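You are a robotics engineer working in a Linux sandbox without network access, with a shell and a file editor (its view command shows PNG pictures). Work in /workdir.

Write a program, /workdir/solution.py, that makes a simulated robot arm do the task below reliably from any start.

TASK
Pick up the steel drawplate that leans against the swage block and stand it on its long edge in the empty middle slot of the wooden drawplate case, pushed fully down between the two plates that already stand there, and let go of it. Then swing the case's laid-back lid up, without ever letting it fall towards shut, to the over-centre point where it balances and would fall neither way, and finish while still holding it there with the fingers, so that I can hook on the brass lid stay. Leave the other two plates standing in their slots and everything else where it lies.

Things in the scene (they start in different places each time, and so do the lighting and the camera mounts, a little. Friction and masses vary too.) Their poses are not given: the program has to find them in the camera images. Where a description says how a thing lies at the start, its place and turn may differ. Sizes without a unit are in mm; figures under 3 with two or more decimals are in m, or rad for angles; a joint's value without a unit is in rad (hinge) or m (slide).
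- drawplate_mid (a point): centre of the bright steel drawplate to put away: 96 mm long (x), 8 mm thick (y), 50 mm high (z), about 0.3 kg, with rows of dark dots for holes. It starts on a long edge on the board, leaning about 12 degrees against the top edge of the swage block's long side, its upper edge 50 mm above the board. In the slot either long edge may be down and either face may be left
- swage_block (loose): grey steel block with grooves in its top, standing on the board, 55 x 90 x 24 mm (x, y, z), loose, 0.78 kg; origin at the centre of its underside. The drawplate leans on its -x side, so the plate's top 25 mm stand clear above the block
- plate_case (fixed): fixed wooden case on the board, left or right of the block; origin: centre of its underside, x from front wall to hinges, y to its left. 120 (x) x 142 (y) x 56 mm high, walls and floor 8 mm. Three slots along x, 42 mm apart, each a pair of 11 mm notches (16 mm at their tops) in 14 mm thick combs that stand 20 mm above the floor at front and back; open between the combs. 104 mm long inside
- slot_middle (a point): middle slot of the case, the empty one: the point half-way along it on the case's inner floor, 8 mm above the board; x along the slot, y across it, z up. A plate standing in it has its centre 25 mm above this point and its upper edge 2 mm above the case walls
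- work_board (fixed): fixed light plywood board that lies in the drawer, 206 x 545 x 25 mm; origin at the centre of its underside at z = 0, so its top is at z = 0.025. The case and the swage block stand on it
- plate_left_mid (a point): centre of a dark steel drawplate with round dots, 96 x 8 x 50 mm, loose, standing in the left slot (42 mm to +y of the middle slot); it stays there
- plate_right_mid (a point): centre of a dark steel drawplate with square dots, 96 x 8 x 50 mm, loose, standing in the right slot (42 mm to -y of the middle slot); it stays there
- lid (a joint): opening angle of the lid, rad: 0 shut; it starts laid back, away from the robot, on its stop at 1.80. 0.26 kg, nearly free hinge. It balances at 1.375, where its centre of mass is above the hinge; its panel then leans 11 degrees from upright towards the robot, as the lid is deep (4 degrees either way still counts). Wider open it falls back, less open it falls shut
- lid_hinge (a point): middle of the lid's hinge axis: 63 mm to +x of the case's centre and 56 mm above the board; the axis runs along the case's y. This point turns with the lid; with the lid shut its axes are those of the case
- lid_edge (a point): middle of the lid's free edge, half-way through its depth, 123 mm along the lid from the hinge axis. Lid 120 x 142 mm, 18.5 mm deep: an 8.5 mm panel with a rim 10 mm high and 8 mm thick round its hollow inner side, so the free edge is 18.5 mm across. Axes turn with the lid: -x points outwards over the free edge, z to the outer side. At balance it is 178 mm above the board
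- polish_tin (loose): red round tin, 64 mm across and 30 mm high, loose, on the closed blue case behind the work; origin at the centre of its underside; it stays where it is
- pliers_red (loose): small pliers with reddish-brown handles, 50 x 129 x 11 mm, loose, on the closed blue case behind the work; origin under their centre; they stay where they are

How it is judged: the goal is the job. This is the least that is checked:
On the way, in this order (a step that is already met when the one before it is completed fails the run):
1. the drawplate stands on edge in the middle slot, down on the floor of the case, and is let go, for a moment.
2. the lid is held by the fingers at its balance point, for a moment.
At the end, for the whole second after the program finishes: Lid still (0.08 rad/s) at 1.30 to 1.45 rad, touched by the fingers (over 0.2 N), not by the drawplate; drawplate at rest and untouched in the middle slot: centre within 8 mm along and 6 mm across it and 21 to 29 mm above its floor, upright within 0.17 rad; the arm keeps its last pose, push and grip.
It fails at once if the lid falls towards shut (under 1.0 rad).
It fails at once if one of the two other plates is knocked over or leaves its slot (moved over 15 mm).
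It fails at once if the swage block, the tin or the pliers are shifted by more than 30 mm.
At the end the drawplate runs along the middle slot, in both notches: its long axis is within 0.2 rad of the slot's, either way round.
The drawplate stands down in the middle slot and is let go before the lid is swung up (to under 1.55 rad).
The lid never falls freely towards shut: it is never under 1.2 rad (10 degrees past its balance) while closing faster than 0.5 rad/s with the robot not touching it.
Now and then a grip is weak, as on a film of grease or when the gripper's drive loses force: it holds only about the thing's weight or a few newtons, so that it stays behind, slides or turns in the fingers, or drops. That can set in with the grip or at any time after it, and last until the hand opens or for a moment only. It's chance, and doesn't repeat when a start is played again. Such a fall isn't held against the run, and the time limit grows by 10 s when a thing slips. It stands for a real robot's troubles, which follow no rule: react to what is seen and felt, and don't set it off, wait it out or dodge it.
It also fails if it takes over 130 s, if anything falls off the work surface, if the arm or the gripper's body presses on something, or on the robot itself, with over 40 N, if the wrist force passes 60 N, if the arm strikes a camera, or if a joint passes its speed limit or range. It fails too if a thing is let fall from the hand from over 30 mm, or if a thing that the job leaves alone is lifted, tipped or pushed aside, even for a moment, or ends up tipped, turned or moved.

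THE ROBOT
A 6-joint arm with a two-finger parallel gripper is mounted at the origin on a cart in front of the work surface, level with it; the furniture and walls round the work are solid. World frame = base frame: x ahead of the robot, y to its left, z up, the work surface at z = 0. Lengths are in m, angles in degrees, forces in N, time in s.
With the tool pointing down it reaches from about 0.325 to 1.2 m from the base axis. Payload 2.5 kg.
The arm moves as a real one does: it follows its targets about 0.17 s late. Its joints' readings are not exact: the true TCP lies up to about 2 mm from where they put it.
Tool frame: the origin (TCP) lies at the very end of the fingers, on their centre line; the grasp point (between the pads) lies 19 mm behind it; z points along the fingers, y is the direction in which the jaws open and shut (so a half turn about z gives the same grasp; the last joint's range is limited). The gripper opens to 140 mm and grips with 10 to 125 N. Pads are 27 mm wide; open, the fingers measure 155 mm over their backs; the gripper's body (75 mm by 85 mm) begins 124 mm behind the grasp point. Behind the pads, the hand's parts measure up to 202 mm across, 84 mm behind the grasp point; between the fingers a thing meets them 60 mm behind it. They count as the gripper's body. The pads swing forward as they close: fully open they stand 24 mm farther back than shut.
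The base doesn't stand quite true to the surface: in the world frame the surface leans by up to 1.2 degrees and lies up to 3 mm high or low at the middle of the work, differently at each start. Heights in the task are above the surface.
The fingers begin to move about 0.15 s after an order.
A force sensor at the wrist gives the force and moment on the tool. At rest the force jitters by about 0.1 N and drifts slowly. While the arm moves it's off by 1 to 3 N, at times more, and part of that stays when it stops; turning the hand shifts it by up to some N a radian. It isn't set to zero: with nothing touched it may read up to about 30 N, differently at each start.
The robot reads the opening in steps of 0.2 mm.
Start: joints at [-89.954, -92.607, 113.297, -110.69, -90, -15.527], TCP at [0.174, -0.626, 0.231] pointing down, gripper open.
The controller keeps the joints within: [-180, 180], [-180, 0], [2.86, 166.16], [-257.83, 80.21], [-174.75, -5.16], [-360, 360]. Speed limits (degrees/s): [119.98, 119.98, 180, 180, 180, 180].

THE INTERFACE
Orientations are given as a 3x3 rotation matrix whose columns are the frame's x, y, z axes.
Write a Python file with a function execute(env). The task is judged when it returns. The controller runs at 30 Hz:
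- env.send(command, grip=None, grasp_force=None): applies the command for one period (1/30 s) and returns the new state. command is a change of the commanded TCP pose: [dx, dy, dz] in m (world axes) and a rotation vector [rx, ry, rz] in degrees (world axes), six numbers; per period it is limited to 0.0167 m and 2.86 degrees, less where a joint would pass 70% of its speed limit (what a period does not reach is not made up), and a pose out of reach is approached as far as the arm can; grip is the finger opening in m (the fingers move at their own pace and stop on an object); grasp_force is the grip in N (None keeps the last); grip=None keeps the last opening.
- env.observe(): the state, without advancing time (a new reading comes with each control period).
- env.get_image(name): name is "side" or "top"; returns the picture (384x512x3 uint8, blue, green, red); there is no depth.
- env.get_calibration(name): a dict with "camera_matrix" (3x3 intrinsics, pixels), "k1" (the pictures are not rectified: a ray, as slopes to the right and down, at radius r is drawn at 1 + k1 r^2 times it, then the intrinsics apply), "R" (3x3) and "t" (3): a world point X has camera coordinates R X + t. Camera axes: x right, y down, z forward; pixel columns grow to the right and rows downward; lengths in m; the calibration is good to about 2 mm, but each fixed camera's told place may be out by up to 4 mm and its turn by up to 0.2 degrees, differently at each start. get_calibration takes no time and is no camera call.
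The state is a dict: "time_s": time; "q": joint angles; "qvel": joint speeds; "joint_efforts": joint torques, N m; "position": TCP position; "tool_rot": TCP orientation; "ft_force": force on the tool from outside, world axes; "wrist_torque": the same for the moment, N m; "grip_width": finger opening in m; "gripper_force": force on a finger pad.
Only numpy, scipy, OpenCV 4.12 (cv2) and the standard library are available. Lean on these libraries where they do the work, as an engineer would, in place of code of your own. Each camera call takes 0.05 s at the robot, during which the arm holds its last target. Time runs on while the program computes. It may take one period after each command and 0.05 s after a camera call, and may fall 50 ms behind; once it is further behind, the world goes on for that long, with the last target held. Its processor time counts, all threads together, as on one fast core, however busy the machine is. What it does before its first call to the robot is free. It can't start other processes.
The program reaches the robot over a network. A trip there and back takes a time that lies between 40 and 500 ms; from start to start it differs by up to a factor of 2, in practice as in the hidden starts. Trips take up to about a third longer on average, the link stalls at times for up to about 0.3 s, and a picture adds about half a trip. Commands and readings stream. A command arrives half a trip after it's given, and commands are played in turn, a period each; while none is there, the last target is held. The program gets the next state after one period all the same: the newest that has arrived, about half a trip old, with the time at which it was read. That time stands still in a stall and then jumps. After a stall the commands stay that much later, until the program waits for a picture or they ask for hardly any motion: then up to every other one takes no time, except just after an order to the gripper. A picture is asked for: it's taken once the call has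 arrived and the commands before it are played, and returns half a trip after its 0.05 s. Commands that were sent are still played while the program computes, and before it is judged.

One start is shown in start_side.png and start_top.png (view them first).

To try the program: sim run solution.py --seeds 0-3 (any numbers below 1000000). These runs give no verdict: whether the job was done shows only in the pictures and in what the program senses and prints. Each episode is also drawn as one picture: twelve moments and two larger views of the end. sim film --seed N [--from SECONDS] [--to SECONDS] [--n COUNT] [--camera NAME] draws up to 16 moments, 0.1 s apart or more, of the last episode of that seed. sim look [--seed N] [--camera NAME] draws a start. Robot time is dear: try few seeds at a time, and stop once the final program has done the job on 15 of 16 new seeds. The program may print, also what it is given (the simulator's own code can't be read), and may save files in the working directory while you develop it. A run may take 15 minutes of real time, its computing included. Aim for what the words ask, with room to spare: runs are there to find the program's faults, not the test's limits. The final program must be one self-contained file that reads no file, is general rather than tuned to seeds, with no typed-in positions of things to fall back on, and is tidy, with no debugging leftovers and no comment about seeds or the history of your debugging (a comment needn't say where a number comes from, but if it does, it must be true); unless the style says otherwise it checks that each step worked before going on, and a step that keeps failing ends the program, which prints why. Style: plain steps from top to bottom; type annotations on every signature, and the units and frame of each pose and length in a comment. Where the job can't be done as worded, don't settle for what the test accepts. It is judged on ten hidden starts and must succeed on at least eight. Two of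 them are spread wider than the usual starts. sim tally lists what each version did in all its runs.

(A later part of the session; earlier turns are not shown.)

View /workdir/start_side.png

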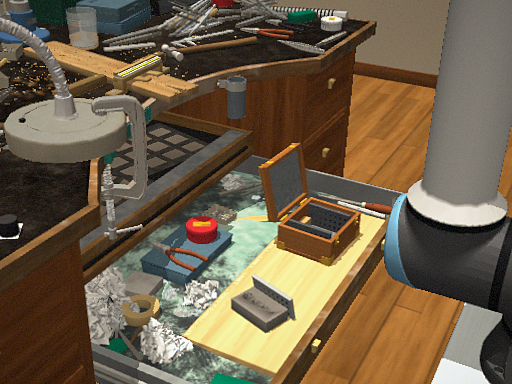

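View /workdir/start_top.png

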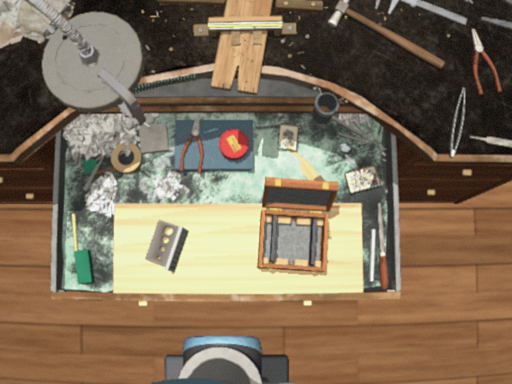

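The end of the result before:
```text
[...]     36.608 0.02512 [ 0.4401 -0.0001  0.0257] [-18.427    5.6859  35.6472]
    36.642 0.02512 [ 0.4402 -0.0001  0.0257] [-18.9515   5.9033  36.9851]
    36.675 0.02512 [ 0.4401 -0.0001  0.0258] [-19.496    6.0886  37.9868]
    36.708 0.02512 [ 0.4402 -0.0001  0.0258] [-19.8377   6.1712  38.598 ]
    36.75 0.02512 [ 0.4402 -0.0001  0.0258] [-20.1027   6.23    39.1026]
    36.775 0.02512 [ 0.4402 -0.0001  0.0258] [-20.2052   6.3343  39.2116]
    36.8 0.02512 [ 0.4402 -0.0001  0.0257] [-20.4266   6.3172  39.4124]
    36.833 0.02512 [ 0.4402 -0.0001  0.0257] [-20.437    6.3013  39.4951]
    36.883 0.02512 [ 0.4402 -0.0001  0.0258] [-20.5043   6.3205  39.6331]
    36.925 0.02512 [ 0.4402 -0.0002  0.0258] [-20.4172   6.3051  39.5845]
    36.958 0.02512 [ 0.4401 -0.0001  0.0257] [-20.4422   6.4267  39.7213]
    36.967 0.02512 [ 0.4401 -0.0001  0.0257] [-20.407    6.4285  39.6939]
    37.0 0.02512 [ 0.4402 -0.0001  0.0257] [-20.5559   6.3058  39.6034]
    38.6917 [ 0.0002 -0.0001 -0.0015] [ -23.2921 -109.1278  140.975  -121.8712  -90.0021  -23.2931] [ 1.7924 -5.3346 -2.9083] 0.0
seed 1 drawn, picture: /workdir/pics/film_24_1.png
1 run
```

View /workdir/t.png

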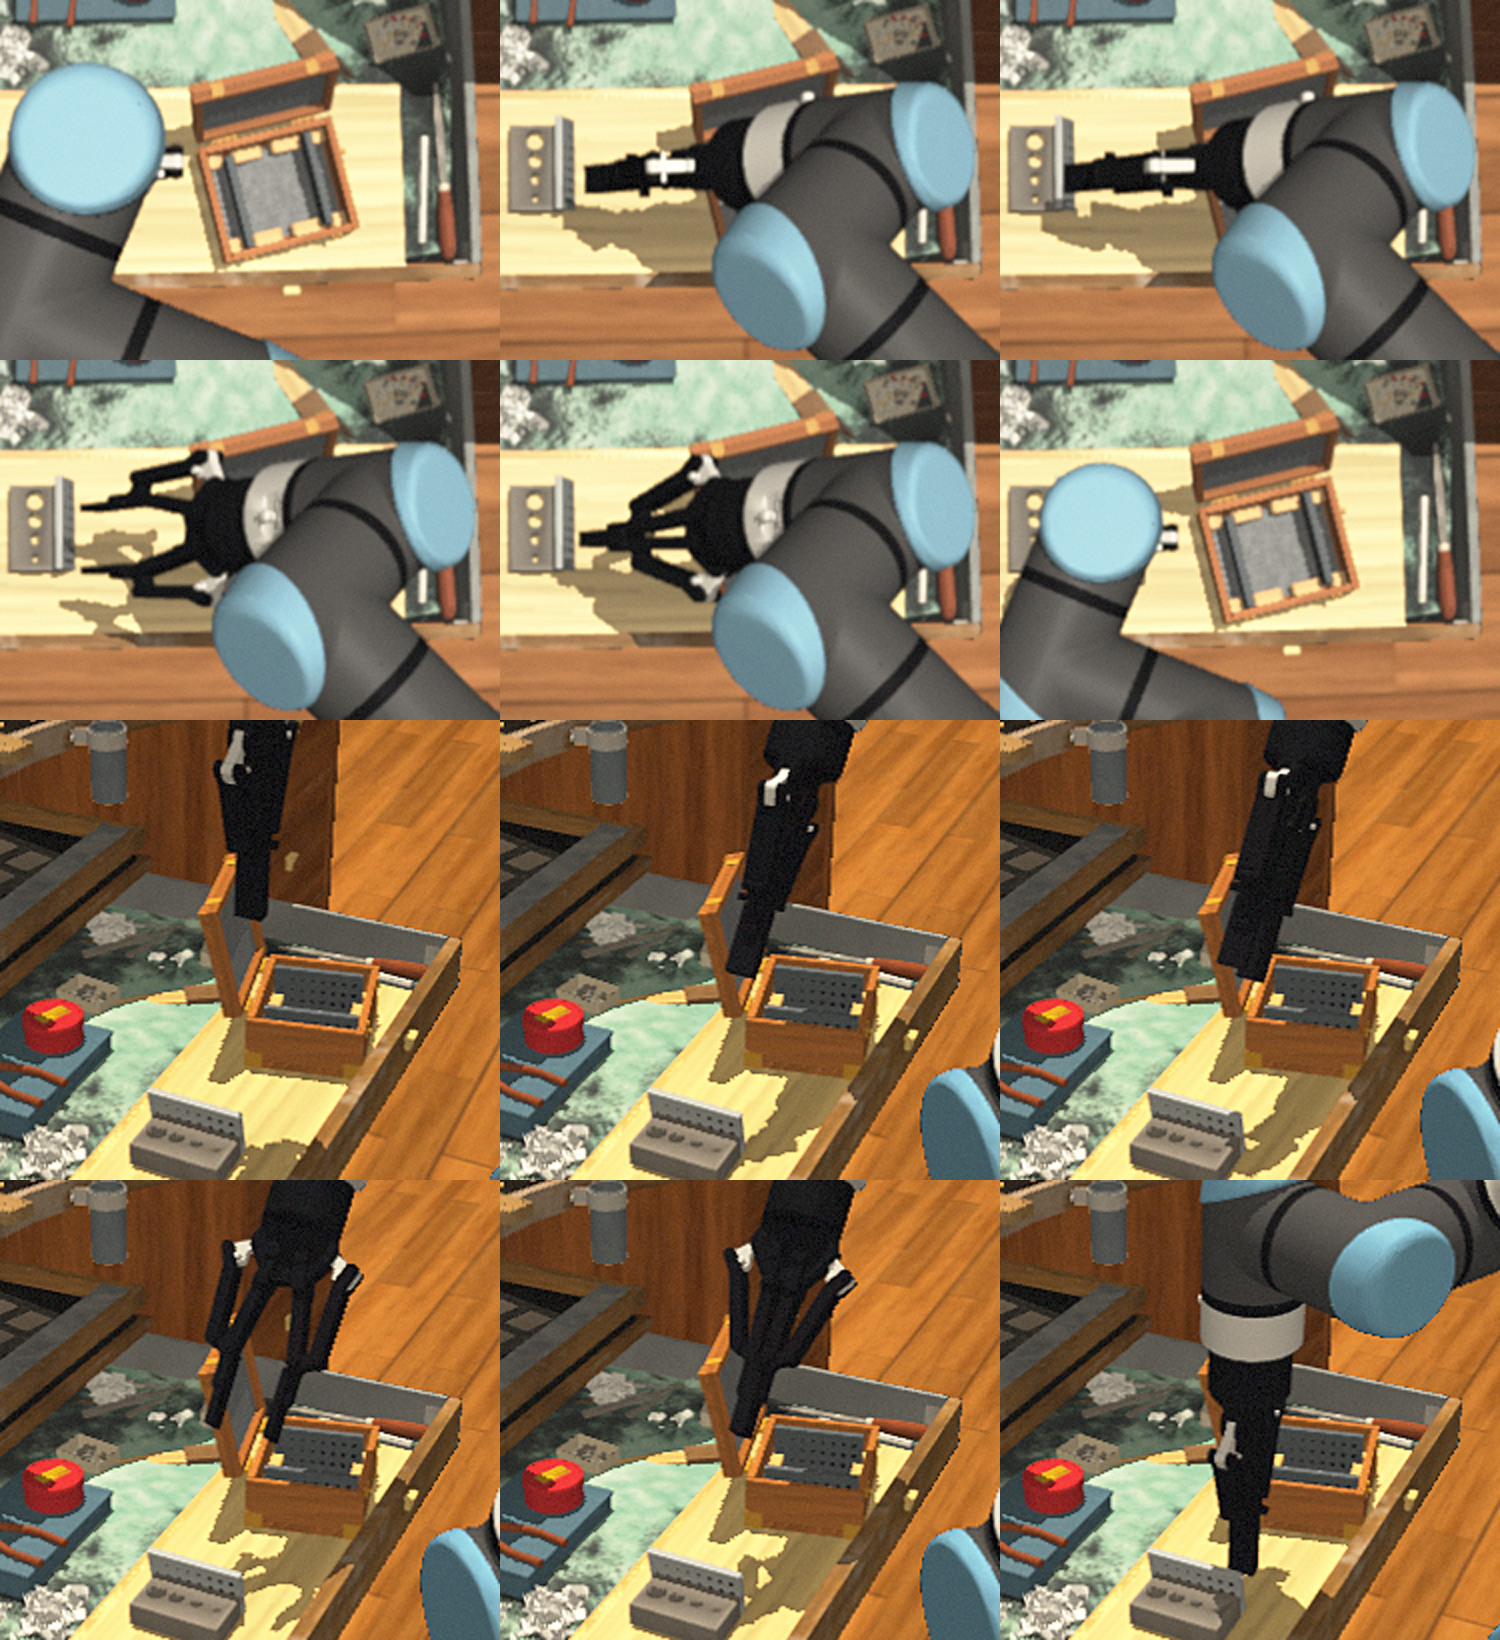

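```bash
cd /workdir; cat > vis.py <<'E'
from __future__ import annotations

from dataclasses import dataclass, field, replace
from typing import Any, Callable, Iterable, Sequence

import cv2
import numpy as np
from scipy.optimize import least_squares
from scipy.spatial.transform import Rotation

Array = np.ndarray

# ---------------------------------------------------------------- dimensions (m, rad)
BOARD_TOP = 0.025                             # above the work surface
PLATE = np.array([0.096, 0.008, 0.050])       # plate frame: origin at its centre
BLOCK = np.array([0.055, 0.090, 0.024])       # block frame: origin under its centre
CASE = np.array([0.120, 0.142, 0.056])        # case frame: origin under its centre
WALL = 0.008                                  # the case's walls and floor, the lid's rim
COMB_HEIGHT = 0.020                           # above the case's floor
SLOT_PITCH = 0.042
HINGE = np.array([0.063, 0.0, 0.056])         # case frame
LID_REACH = 0.123                             # hinge axis to free edge
LID_DEPTH = 0.0185
LID_OPEN, LID_BALANCE = 1.80, 1.375
START_LEAN = np.radians(12)
PAD_WIDTH, PAD_THICKNESS = 0.027, 0.0075
MM, DEG = 1e-3, np.pi / 180


# ---------------------------------------------------------------- poses
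# A pose is a 4x4 matrix (m) that takes points of a thing's frame to the world frame,
# unless a comment names another frame.
def shift(x: float = 0.0, y: float = 0.0, z: float = 0.0) -> Array:
    """Translation (m) as a pose."""
    pose = np.eye(4)
    pose[:3, 3] = x, y, z
    return pose


def turn(x: float = 0.0, y: float = 0.0, z: float = 0.0) -> Array:
    """Rotation vector (rad) as a pose."""
    pose = np.eye(4)
    pose[:3, :3] = cv2.Rodrigues(np.array([x, y, z], float))[0]
    return pose


def nudge(step: Array) -> Array:
    """Three translations (m) and a rotation vector (rad) as a pose."""
    return shift(*step[:3]) @ turn(*step[3:])


def apply(pose: Array, points: Array) -> Array:
    """Points (N x 3, m) moved by a pose or by a stack of poses."""
    return points @ pose[..., :3, :3].swapaxes(-1, -2) + pose[..., None, :3, 3]


def relative(frame: Array, pose: Array) -> Array:
    """A pose expressed in another frame."""
    return np.linalg.inv(frame) @ pose


def lid_pose(case: Array, angle: float) -> Array:
    """Pose of the lid's hinge frame at an opening angle (rad)."""
    return case @ shift(*HINGE) @ turn(y=angle)


# ---------------------------------------------------------------- wireframe models
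@dataclass
class Shape:
    """A thing as the cameras see it, in its own frame (m)."""
    points: Array    # N x 3 samples along its edges
    tangents: Array  # N x 3 unit directions of those edges
    solids: Array    # M x 2 x 3 lower and upper corners of the boxes that block the view


def box(centre: Sequence[float], size: Sequence[float]) -> Array:
    """Lower and upper corner (m) of a box."""
    return np.asarray(centre) + np.outer([-0.5, 0.5], size)


def wireframe(outlines: list[Array], solids: list[Array], spacing: float = 5 * MM) -> Shape:
    """Sample the edges of the outline boxes; a box of no height gives a rectangle."""
    samples = []
    for corners in outlines:
        for axis in range(3):
            low, high = corners[:, axis]
            count = int((high - low) / spacing)
            ticks = [np.unique(corners[:, i]) for i in range(3)]
            ticks[axis] = np.linspace(low, high, count + 2)[1:-1]
            grid = np.stack(np.meshgrid(*ticks), -1).reshape(-1, 3)
            samples.append(np.c_[grid, np.tile(np.eye(3)[axis], (len(grid), 1))])
    table = np.vstack(samples)
    return Shape(table[:, :3], table[:, 3:], np.array(solids))


def case_shape() -> Shape:
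    """The case's outside and the inner edge of its rim; its two plates only block the view."""
    length, width, height = CASE
    solids = []
    for side in (-1, 1):
        solids += [box((side * (length - WALL) / 2, 0, height / 2), (WALL, width, height)),
                   box((0, side * (width - WALL) / 2, height / 2), (length, WALL, height)),
                   box((0, side * SLOT_PITCH, WALL + PLATE[2] / 2), PLATE)]
    solids.append(box((0, 0, WALL / 2), (length, width, WALL)))
    opening = box((0, 0, height), (length - 2 * WALL, width - 2 * WALL, 0))
    return wireframe([box((0, 0, height / 2), CASE), opening], solids, 7 * MM)


def lid_shape() -> Shape:
    """The lid's outside and the inner edge of its rim, in the hinge frame."""
    middle = CASE[0] / 2 - LID_REACH
    body = box((middle, 0, LID_DEPTH / 2), (CASE[0], CASE[1], LID_DEPTH))
    hollow = box((middle, 0, 0), (CASE[0] - 2 * WALL, CASE[1] - 2 * WALL, 0))
    return wireframe([body, hollow], [body], 7 * MM)


def fingers_shape(opening: float) -> Shape:
    """The ends of the fingers at an opening (m), in the tool frame; the hand blocks the view."""
    across = opening + 2 * PAD_THICKNESS
    tips = box((0, 0, -0.015), (PAD_WIDTH, across, 0.030))
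    solids = [box((0, 0, -0.035), (PAD_WIDTH, across, 0.070)),
              box((0, 0, -0.050), (PAD_WIDTH + 2 * MM, across + 0.012, 0.040)),
              box((0, 0, -0.200), (0.075, 0.130, 0.270))]
    return wireframe([tips], solids, 2.5 * MM)


def block_shape(centre: Sequence[float], size: Array, spacing: float) -> Shape:
    """A plain box."""
    return wireframe([box(centre, size)], [box(centre, size)], spacing)


CASE_SHAPE, LID_SHAPE = case_shape(), lid_shape()
BLOCK_SHAPE = block_shape((0, 0, BLOCK[2] / 2), BLOCK, 5 * MM)
PLATE_SHAPE = block_shape((0, 0, 0), PLATE, 4 * MM)
PLATE_SKETCH = block_shape((0, 0, 0), PLATE, 14 * MM)

Item = tuple[Shape, Array]  # a shape and its pose


# ---------------------------------------------------------------- cameras
@dataclass
class View:
    """A picture with the camera that took it."""
    matrix: Array  # intrinsics, pixels
    k1: float
    pose: Array    # camera frame to world
    image: Array   # float32, blue, green, red

    def project(self, points: Array) -> Array:
        """Pixels of world points (m)."""
        local = (points - self.pose[:3, 3]) @ self.pose[:3, :3]
        slopes = local[..., :2] / local[..., 2:]
        slopes = slopes * (1 + self.k1 * (slopes ** 2).sum(-1, keepdims=True))
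        return slopes * self.matrix[[0, 1], [0, 1]] + self.matrix[:2, 2]

    def colours(self, pixels: Array) -> Array:
        """Interpolated colours at an array of pixels."""
        table = pixels.reshape(len(pixels), -1, 2).astype(np.float32)
        found = cv2.remap(self.image, table, None, cv2.INTER_LINEAR, borderMode=cv2.BORDER_REPLICATE)
        return found.reshape(*pixels.shape[:-1], 3)

    def edges(self, shape: Shape, pose: Array, others: Iterable[Item]) -> tuple[Array, Array, Array]:
        """Pixels, unit normals and visibility of a shape's edge samples, at a pose or a stack of them."""
        points = apply(pose, shape.points)
        pixels = self.project(points)
        along = self.project(apply(pose, shape.points + MM * shape.tangents)) - pixels
        normals = along[..., ::-1] * [1, -1] / np.linalg.norm(along, axis=-1, keepdims=True)
        eye = self.pose[None, :3, 3]
        seen = ~hidden(shape.points, apply(np.linalg.inv(pose), eye), shape.solids)
        for other, other_pose in others:
            back = np.linalg.inv(other_pose)
            seen &= ~hidden(apply(back, points), apply(back, eye), other.solids)
        return pixels, normals, seen


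def hidden(points: Array, eye: Array, solids: Array) -> Array:
    """Whether the line from each point to the eye passes through a box (all in one frame, m)."""
    inverse = 1 / (eye - points + 1e-9)
    blocked = np.zeros(inverse.shape[:-1], bool)
    for low, high in solids:
        a, b = (low + 0.2 * MM - points) * inverse, (high - 0.2 * MM - points) * inverse
        enter, leave = np.minimum(a, b).max(-1), np.maximum(a, b).min(-1)
        blocked |= (enter < leave) & (leave > 0)
    return blocked


# ---------------------------------------------------------------- fitting models to pictures
PROFILE_STEP = 0.5    # pixels between the samples across an edge
EDGE_CONTRAST = 15.0  # colour change per pixel that counts as half an edge
EDGE_NOISE = 0.7      # pixels


@dataclass
class Sighting:
    """A shape that is looked for in a view, with the things that may hide it."""
    view: View
    shape: Shape
    pose: Array
    others: list[Item] = field(default_factory=list)


def match_edges(sighting: Sighting, slide: int) -> tuple[Array, Array, Array, Array]:
    """Find the picture's edge next to each visible sample, after sliding the whole outline by up to
    `slide` pixels. Returns the samples (own frame, m), normals, found pixels and weights (0 to 1)."""
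    pixels, normals, seen = sighting.view.edges(sighting.shape, sighting.pose, sighting.others)
    points, pixels, normals = sighting.shape.points[seen], pixels[seen], normals[seen]
    if not seen.any():
        return points, normals, pixels, np.zeros(0)
    half = int((1.5 * slide + 3) / PROFILE_STEP)
    offsets = PROFILE_STEP * np.arange(-half - 1, half + 2)
    across = pixels[:, None] + offsets[:, None] * normals[:, None]
    along = (normals[:, ::-1] * [1, -1])[:, None]
    profile = np.mean([sighting.view.colours(across + k * along) for k in (-1, 0, 1)], axis=0)
    slope = np.sqrt(((profile[:, 2:] - profile[:, :-2]) ** 2).mean(-1))
    offsets, rows = offsets[1:-1], np.arange(len(points))
    strength = slope / (slope + EDGE_CONTRAST)

    ticks = np.arange(-slide, slide + 0.1, PROFILE_STEP)
    expected = np.stack(np.meshgrid(ticks, ticks), -1).reshape(-1, 2) @ normals.T
    totals = strength[rows, np.rint(expected / PROFILE_STEP).astype(int) + half].sum(1)
    expected = expected[totals.argmax()]

    is_peak = np.pad((slope[:, 1:-1] >= slope[:, :-2]) & (slope[:, 1:-1] > slope[:, 2:]), ((0, 0), (1, 1)))
    merit = is_peak * strength * np.exp(-0.5 * ((offsets - expected[:, None]) / 1.2) ** 2)
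    best = merit.argmax(1).clip(1, len(offsets) - 2)
    before, peak, after = (slope[rows, best + k] for k in (-1, 0, 1))
    fraction = (0.5 * (after - before) / np.maximum(2 * peak - before - after, 1e-6)).clip(-1, 1)
    found = pixels + (offsets[best] + PROFILE_STEP * fraction)[:, None] * normals
    return points, normals, found, merit[rows, best]


def fit(model: Callable[[Array], list[Sighting]], spread: Array, slides: Sequence[int]) -> Array:
    """The parameters at which a model's edges lie on those in the pictures. Each parameter is expected
    within about its `spread` of zero; edges are matched anew for each entry of `slides` (pixels)."""
    scaled = np.zeros(len(spread))
    for slide in slides:
        matches = [match_edges(sighting, slide) for sighting in model(scaled * spread)]

        def residuals(guess: Array) -> Array:
            parts = [guess]
            for sighting, (points, normals, found, weight) in zip(model(guess * spread), matches):
                miss = ((sighting.view.project(apply(sighting.pose, points)) - found) * normals).sum(1)
                parts.append(weight * np.arcsinh(2 * miss / EDGE_NOISE) / 2)
            return np.concatenate(parts)

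        scaled = least_squares(residuals, scaled, max_nfev=8, ftol=1e-3).x
    return scaled * spread


def support(sightings: list[Sighting]) -> float:
    """Mean strength (0 to 1) of the pictures' edges under the visible samples."""
    weights = np.concatenate([match_edges(sighting, 0)[3] for sighting in sightings])
    return float(weights.sum() / max(len(weights), 1))


# ---------------------------------------------------------------- finding the things
MAP_STEP = 2 * MM
MAP_X = np.arange(0.25, 0.75, MAP_STEP)   # the part of the world that is searched, m
MAP_Y = np.arange(-0.45, 0.45, MAP_STEP)


def plan_view(top: View, height: float) -> tuple[Array, Array]:
    """World points (m) of a level grid at a height (m), and their colours as shares of the brightness."""
    grid = np.stack(np.meshgrid(MAP_X, MAP_Y, [height], indexing="ij"), -1)[:, :, 0]
    colours = top.colours(top.project(grid))
    return grid, colours / (colours.sum(-1, keepdims=True) + 20)


def find_rectangle(feature: Array, allowed: Array, bands: list[tuple[Array, float]],
                   yaws: Array) -> tuple[float, float, float]:
    """World x, y (m) and yaw (rad) where a map best matches nested rectangles. Each band is the size (m)
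    of its outer rectangle and its weight in the match, from the inside out."""
    ticks = MAP_STEP * np.arange(-55, 56)
    x, y = np.meshgrid(ticks, ticks, indexing="ij")
    best = (-np.inf, 0.0, 0.0, 0.0)
    for yaw in yaws:
        u, v = abs(x * np.cos(yaw) + y * np.sin(yaw)), abs(y * np.cos(yaw) - x * np.sin(yaw))
        kernel, taken = np.zeros(x.shape, np.float32), np.zeros(x.shape, bool)
        for size, weight in bands:
            band = (u < size[0] / 2) & (v < size[1] / 2) & ~taken
            kernel[band] = weight / band.sum()
            taken |= band
        score = np.where(allowed, cv2.filter2D(feature, -1, kernel), -np.inf)
        i, j = np.unravel_index(score.argmax(), score.shape)
        best = max(best, (score[i, j], MAP_X[i], MAP_Y[j], yaw))
    return best[1:]


def spot_case(top: View) -> Array:
    """Rough pose of the case, from the red-brown ring of its rim; its hinges face away from the robot."""
    grid, shares = plan_view(top, BOARD_TOP + CASE[2])
    redness = (shares[..., 2] - shares[..., 1]).clip(0, 0.15)
    size = CASE[:2]
    bands = [(size - 4 * WALL, -0.3), (size - 2 * WALL, -0.3), (size, 1.0), (size + 2 * WALL, -0.4)]
    x, y, yaw = find_rectangle(redness, np.ones(redness.shape, bool), bands, np.arange(-45, 46, 2.5) * DEG)
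    return shift(x, y, BOARD_TOP) @ turn(z=yaw)


def spot_block(top: View, case: Array) -> Array:
    """Rough pose, but for a half turn, of the grey patch that block and plate make on the yellow board."""
    grid, shares = plan_view(top, BOARD_TOP + BLOCK[2])
    yellowness = (shares[..., 1:].min(-1) - shares[..., 0]).clip(0.02, 0.07)
    local = apply(np.linalg.inv(case), grid)
    allowed = (abs(local[..., 1]) > (CASE[1] + BLOCK[0]) / 2) & (abs(grid[..., 0] - case[0, 3]) < 0.13)
    size = np.array([BLOCK[0] + 0.014, BLOCK[1] + 0.002])
    x, y, yaw = find_rectangle(yellowness, allowed, [(size, -1.0), (size + 0.024, 1.0)], np.arange(0, 180, 4) * DEG)
    return shift(x, y, BOARD_TOP) @ turn(z=yaw)


def leaning_plate(block: Array, along: float, lean: float) -> Array:
    """Pose of the plate on the board, leaning (rad) on the block's -x side, `along` (m) its y axis."""
    foot = -BLOCK[0] / 2 - BLOCK[2] * np.tan(lean)
    return (block @ shift(foot, along) @ turn(y=lean) @ shift(-PLATE[1] / 2, 0, PLATE[2] / 2)
            @ turn(z=np.pi / 2))


@dataclass
class Scene:
    """Poses of the things, and the cameras' corrected poses by name."""
    case: Array
    block: Array
    plate: Array
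    cameras: dict[str, Array]

    def fixtures(self) -> list[Item]:
        return [(CASE_SHAPE, self.case), (LID_SHAPE, lid_pose(self.case, LID_OPEN)), (BLOCK_SHAPE, self.block)]


def sight_all(views: Iterable[View], items: list[Item], wanted: Iterable[int]) -> list[Sighting]:
    """Sightings of the wanted items in every view, each hidden by the rest."""
    return [Sighting(view, *items[i], items[:i] + items[i + 1:]) for i in wanted for view in views]


def spot_scene(views: dict[str, View]) -> Scene:
    """First estimate of the scene, with the cameras as they are told."""
    case = spot_case(views["top"])
    patch = spot_block(views["top"], case)
    options = []
    for flip in (0, np.pi):
        rough = patch @ turn(z=flip) @ shift(0.007)

        def scene_at(p: Array) -> Scene:
            block = rough @ shift(*p[:3]) @ turn(z=p[3])
            return Scene(case, block, leaning_plate(block, p[4], START_LEAN),
                         {name: view.pose for name, view in views.items()})

        def model(p: Array) -> list[Sighting]:
            scene = scene_at(p)
            side = replace(views["side"], pose=views["side"].pose @ shift(p[5], p[6]))
            return sight_all([side, views["top"]], scene.fixtures() + [(PLATE_SHAPE, scene.plate)], [2, 3])

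        p = fit(model, np.array([8 * MM, 8 * MM, 2 * MM, 5 * DEG, 5 * MM, 5 * MM, 5 * MM]), (6, 3, 1))
        options.append((support(model(p)), scene_at(p)))
    print([round(o[0],2) for o in options])
    return max(options, key=lambda option: option[0])[1]


def survey(rough: Scene, views: dict[str, View], finger_views: dict[str, View], tool: Array) -> Scene:
    """Fit the things, the surface's lean and both cameras' errors together. The shut fingers, seen at a
    known tool pose, tie the result to the robot's own frame."""
    camera_spread = [2.5 * MM] * 3 + [0.1 * DEG] * 3
    spread = np.array(camera_spread * 2                                  # 0-11: the cameras
                      + [10 * MM, 10 * MM, 5 * MM, DEG, DEG, 5 * DEG]    # 12-17: the case, and so the board
                      + [10 * MM, 10 * MM, 5 * DEG]                      # 18-20: the block on the board
                      + [5 * MM, 1 * MM, 0.3 * MM, 2 * DEG, 0.1 * DEG, 1 * DEG]  # 21-26: the plate
                      + [0.5 * DEG])                                     # 27: the lid on its stop
    block_by_case, plate_by_block = relative(rough.case, rough.block), relative(rough.block, rough.plate)
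    block_by_case[2, 3] = 0
    fingers = fingers_shape(0.0)

    def scene_at(p: Array) -> Scene:
        case = rough.case @ nudge(p[12:18])
        block = case @ block_by_case @ shift(p[18], p[19]) @ turn(z=p[20])
        cameras = {name: view.pose @ nudge(p[6 * i:6 * i + 6]) for i, (name, view) in enumerate(views.items())}
        return Scene(case, block, block @ plate_by_block @ nudge(p[21:27]), cameras)

    def model(p: Array) -> list[Sighting]:
        scene = scene_at(p)
        items = scene.fixtures() + [(PLATE_SHAPE, scene.plate)]
        items[1] = LID_SHAPE, lid_pose(scene.case, LID_OPEN + p[27])
        corrected = [replace(view, pose=scene.cameras[name]) for name, view in views.items()]
        return sight_all(corrected, items, range(4)) + [
            Sighting(replace(view, pose=scene.cameras[name]), fingers, tool) for name, view in finger_views.items()]

    p = fit(model, spread, (6, 2, 0, 0))
    global DBG; DBG=(p,model(p))
    return scene_at(p)
E
cat > tv.py <<'E'
import pickle,cv2,numpy as np,time,sys,glob
import vis as V
np.set_printoptions(precision=2,suppress=True,linewidth=200)
def mk(c,im):
    T=np.eye(4);T[:3,:3]=c['R'];T[:3,3]=c['t']
    return V.View(c['camera_matrix'],c['k1'],np.linalg.inv(T),im.astype(np.float32))
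def draw(ss,k=4,size=(110,110)):
    v=ss[0].view; im=cv2.resize(v.image.astype(np.uint8),None,fx=k,fy=k,interpolation=cv2.INTER_CUBIC); al=[]
    for s in ss:
        px,n,seen=s.view.edges(s.shape,s.pose,s.others); al.append(px)
        for p in px[seen]: cv2.circle(im,tuple(np.rint(((p+.5)*k-.5)*4).astype(int)),4,(255,0,255),-1,cv2.LINE_AA,2)
    al=np.vstack(al); c=(al.max(0)+al.min(0))/2*k
    return cv2.getRectSubPix(im,(size[0]*k,size[1]*k),tuple(np.rint(c)))
if __name__=='__main__':
  rows=[];PP=[]
  for f in sorted(glob.glob('data/d*.pkl')):
    d=pickle.load(open(f,'rb')); views={n:mk(d[n][0],d[n][1][0]) for n in('side','top')}
    t=time.process_time(); r=V.spot_scene(views); t1=time.process_time(); s=V.survey(r,views,{},np.eye(4)); t2=time.process_time()
    p,ss=V.DBG; PP.append(p)
    print(f,f'{t1-t:.2f} {t2-t1:.2f}',s.case[:3,3]*1e3,p[15:17]/V.DEG,'plate',p[21:24]*1e3,p[24:]/V.DEG,np.array([V.support([x]) for x in ss]))
    rows.append(np.hstack([draw(ss[0:4:2],2,(130,150)),draw(ss[1:4:2],2,(100,150)),np.vstack([draw(ss[4::2],2,(75,75)),draw(ss[5::2],2,(75,75))])]))
  print(np.mean(PP,0)[:12]*1e3,np.std(PP,0)[:12]*1e3)
  rows+= [rows[0]*0]*(-len(rows)%3)
  cv2.imwrite('t.png',np.vstack([np.hstack(rows[i:i+3]) for i in range(0,len(rows),3)]))
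E
OMP_NUM_THREADS=1 OPENBLAS_NUM_THREADS=1 python3 tv.py
```

View /workdir/t.png

```text
[0.69, 0.58]
data/d000.pkl 0.53 0.22 [451.72  47.16  22.34] [0.84 0.26] plate [-0.31 -1.08 -0.06] [-1.16 -0.01  0.01  0.44] [0.72 0.62 0.62 0.51 0.74 0.67 0.76 0.67]
[0.65, 0.46]
data/d001.pkl 0.56 0.22 [ 429.84 -162.73   26.27] [0.28 0.85] plate [-0.6   0.5  -0.18] [-1.18 -0.    0.32 -0.11] [0.68 0.6  0.61 0.54 0.62 0.68 0.68 0.7 ]
[0.69, 0.44]
data/d002.pkl 0.54 0.22 [460.52 108.57  22.87] [ 0.93 -0.37] plate [-0.08 -0.3  -0.17] [-0.08  0.    0.06  0.59] [0.71 0.67 0.66 0.54 0.69 0.72 0.69 0.73]
[0.68, 0.46]
data/d003.pkl 0.53 0.24 [ 457.04 -127.23   22.17] [ 0.   -1.07] plate [ 0.4  -0.69 -0.13] [-0.92  0.   -0.12  0.09] [0.75 0.65 0.6  0.58 0.72 0.69 0.66 0.73]
[0.7, 0.54]
data/d004.pkl 0.54 0.26 [457.81  15.02  24.48] [-0.21  0.4 ] plate [-0.28  0.03 -0.03] [ 0.93  0.01 -0.05  0.15] [0.73 0.6  0.65 0.59 0.7  0.68 0.72 0.7 ]
[0.69, 0.45]
data/d005.pkl 0.53 0.26 [ 417.82 -173.65   20.47] [ 0.93 -0.09] plate [-0.08 -0.72 -0.04] [-1.24 -0.    0.16  0.12] [0.71 0.62 0.66 0.62 0.7  0.66 0.71 0.75]
[0.67, 0.52]
data/d006.pkl 0.53 0.29 [447.62  35.62  28.2 ] [0.11 0.34] plate [ 0.31  0.46 -0.14] [-0.38 -0.01  0.21  0.32] [0.74 0.59 0.6  0.55 0.67 0.58 0.75 0.69]
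[0.69, 0.5]
data/d007.pkl 0.52 0.22 [ 446.84 -214.64   23.35] [ 1.   -0.52] plate [ 0.1  -0.41 -0.08] [-0.77 -0.    0.03 -0.04] [0.74 0.65 0.61 0.51 0.72 0.69 0.68 0.73]
[0.72, 0.53]
data/d008.pkl 0.51 0.22 [455.53 131.25  26.28] [-0.15  0.35] plate [ 0.01  0.31 -0.08] [-0.34 -0.   -0.11  0.11] [0.72 0.66 0.6  0.55 0.68 0.69 0.76 0.74]
[0.67, 0.5]
data/d009.pkl 0.54 0.26 [ 453.9  -111.25   20.64] [-0.35  1.04] plate [-0.31 -0.06 -0.13] [-1.36  0.   -0.24 -0.01] [0.73 0.68 0.55 0.61 0.63 0.67 0.72 0.71]
[0.64, 0.52]
data/d010.pkl 0.52 0.24 [461.29  61.55  25.61] [0.38 0.6 ] plate [0.24 0.14 0.04] [ 0.73  0.   -0.16  0.38] [0.65 0.6  0.61 0.54 0.65 0.6  0.7  0.63]
[0.62, 0.44]
data/d011.pkl 0.53 0.27 [421.16 118.31  20.6 ] [-0.2  -0.54] plate [-0.12 -0.61 -0.14] [ 0.21 -0.01  0.41  0.04] [0.5  0.57 0.53 0.53 0.55 0.58 0.72 0.66]
[0.7, 0.45]
data/d012.pkl 0.51 0.21 [ 439.51 -169.09   23.73] [-0.47 -0.84] plate [ 0.21 -0.73  0.03] [-1.59  0.    0.11  0.04] [0.76 0.63 0.63 0.59 0.74 0.71 0.69 0.75]
[0.67, 0.43]
data/d013.pkl 0.52 0.23 [ 418.87 -124.97   24.91] [0.22 0.53] plate [ 0.24 -0.45  0.05] [-0.99 -0.   -0.05  0.22] [0.69 0.57 0.66 0.56 0.68 0.67 0.69 0.72]
[0.61, 0.43]
data/d014.pkl 0.54 0.25 [ 461.72 -163.84   24.22] [-0.39 -0.47] plate [ 0.56 -0.76 -0.07] [-0.93  0.    0.02  0.12] [0.67 0.6  0.58 0.49 0.51 0.48 0.7  0.69]
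[0.69, 0.48]
data/d015.pkl 0.50 0.29 [447.98  98.08  24.44] [1.02 0.11] plate [-0.43 -0.25  0.  ] [-0.57  0.01  0.32  0.33] [0.73 0.61 0.66 0.51 0.7  0.54 0.77 0.74]
[0.69, 0.49]
data/d016.pkl 0.55 0.24 [ 449.6  -142.52   26.88] [-0.55  0.06] plate [ 0.03 -0.52  0.02] [-1.07 -0.01 -0.15  0.1 ] [0.75 0.63 0.63 0.61 0.72 0.6  0.71 0.73]
[0.31, 0.3]
data/d017.pkl 0.56 0.27 [445.53 133.9   28.09] [ 0.7  -0.57] plate [-3.81  0.1  -0.04] [-0.94  0.    0.3   0.35] [0.68 0.55 0.61 0.48 0.19 0.35 0.31 0.31]
[0.7, 0.46]
data/d018.pkl 0.53 0.22 [ 460.04 -165.79   22.22] [ 0.45 -0.93] plate [ 0.07 -0.98 -0.09] [-0.88  0.   -0.07  0.04] [0.76 0.66 0.66 0.59 0.69 0.71 0.68 0.75]
[0.67, 0.41]
data/d019.pkl 0.52 0.25 [ 449.53 -154.07   20.41] [ 0.69 -0.57] plate [-0.05 -0.37  0.02] [-1.43  0.01 -0.01 -0.06] [0.71 0.61 0.63 0.54 0.72 0.68 0.67 0.7 ]
[ 0.28  0.26 -0.22 -0.21  0.29  0.22  0.11 -0.34 -0.33  0.08  0.19 -0.22] [0.95 1.15 0.64 0.59 0.64 0.41 0.66 0.97 0.88 0.64 0.39 0.61]
```

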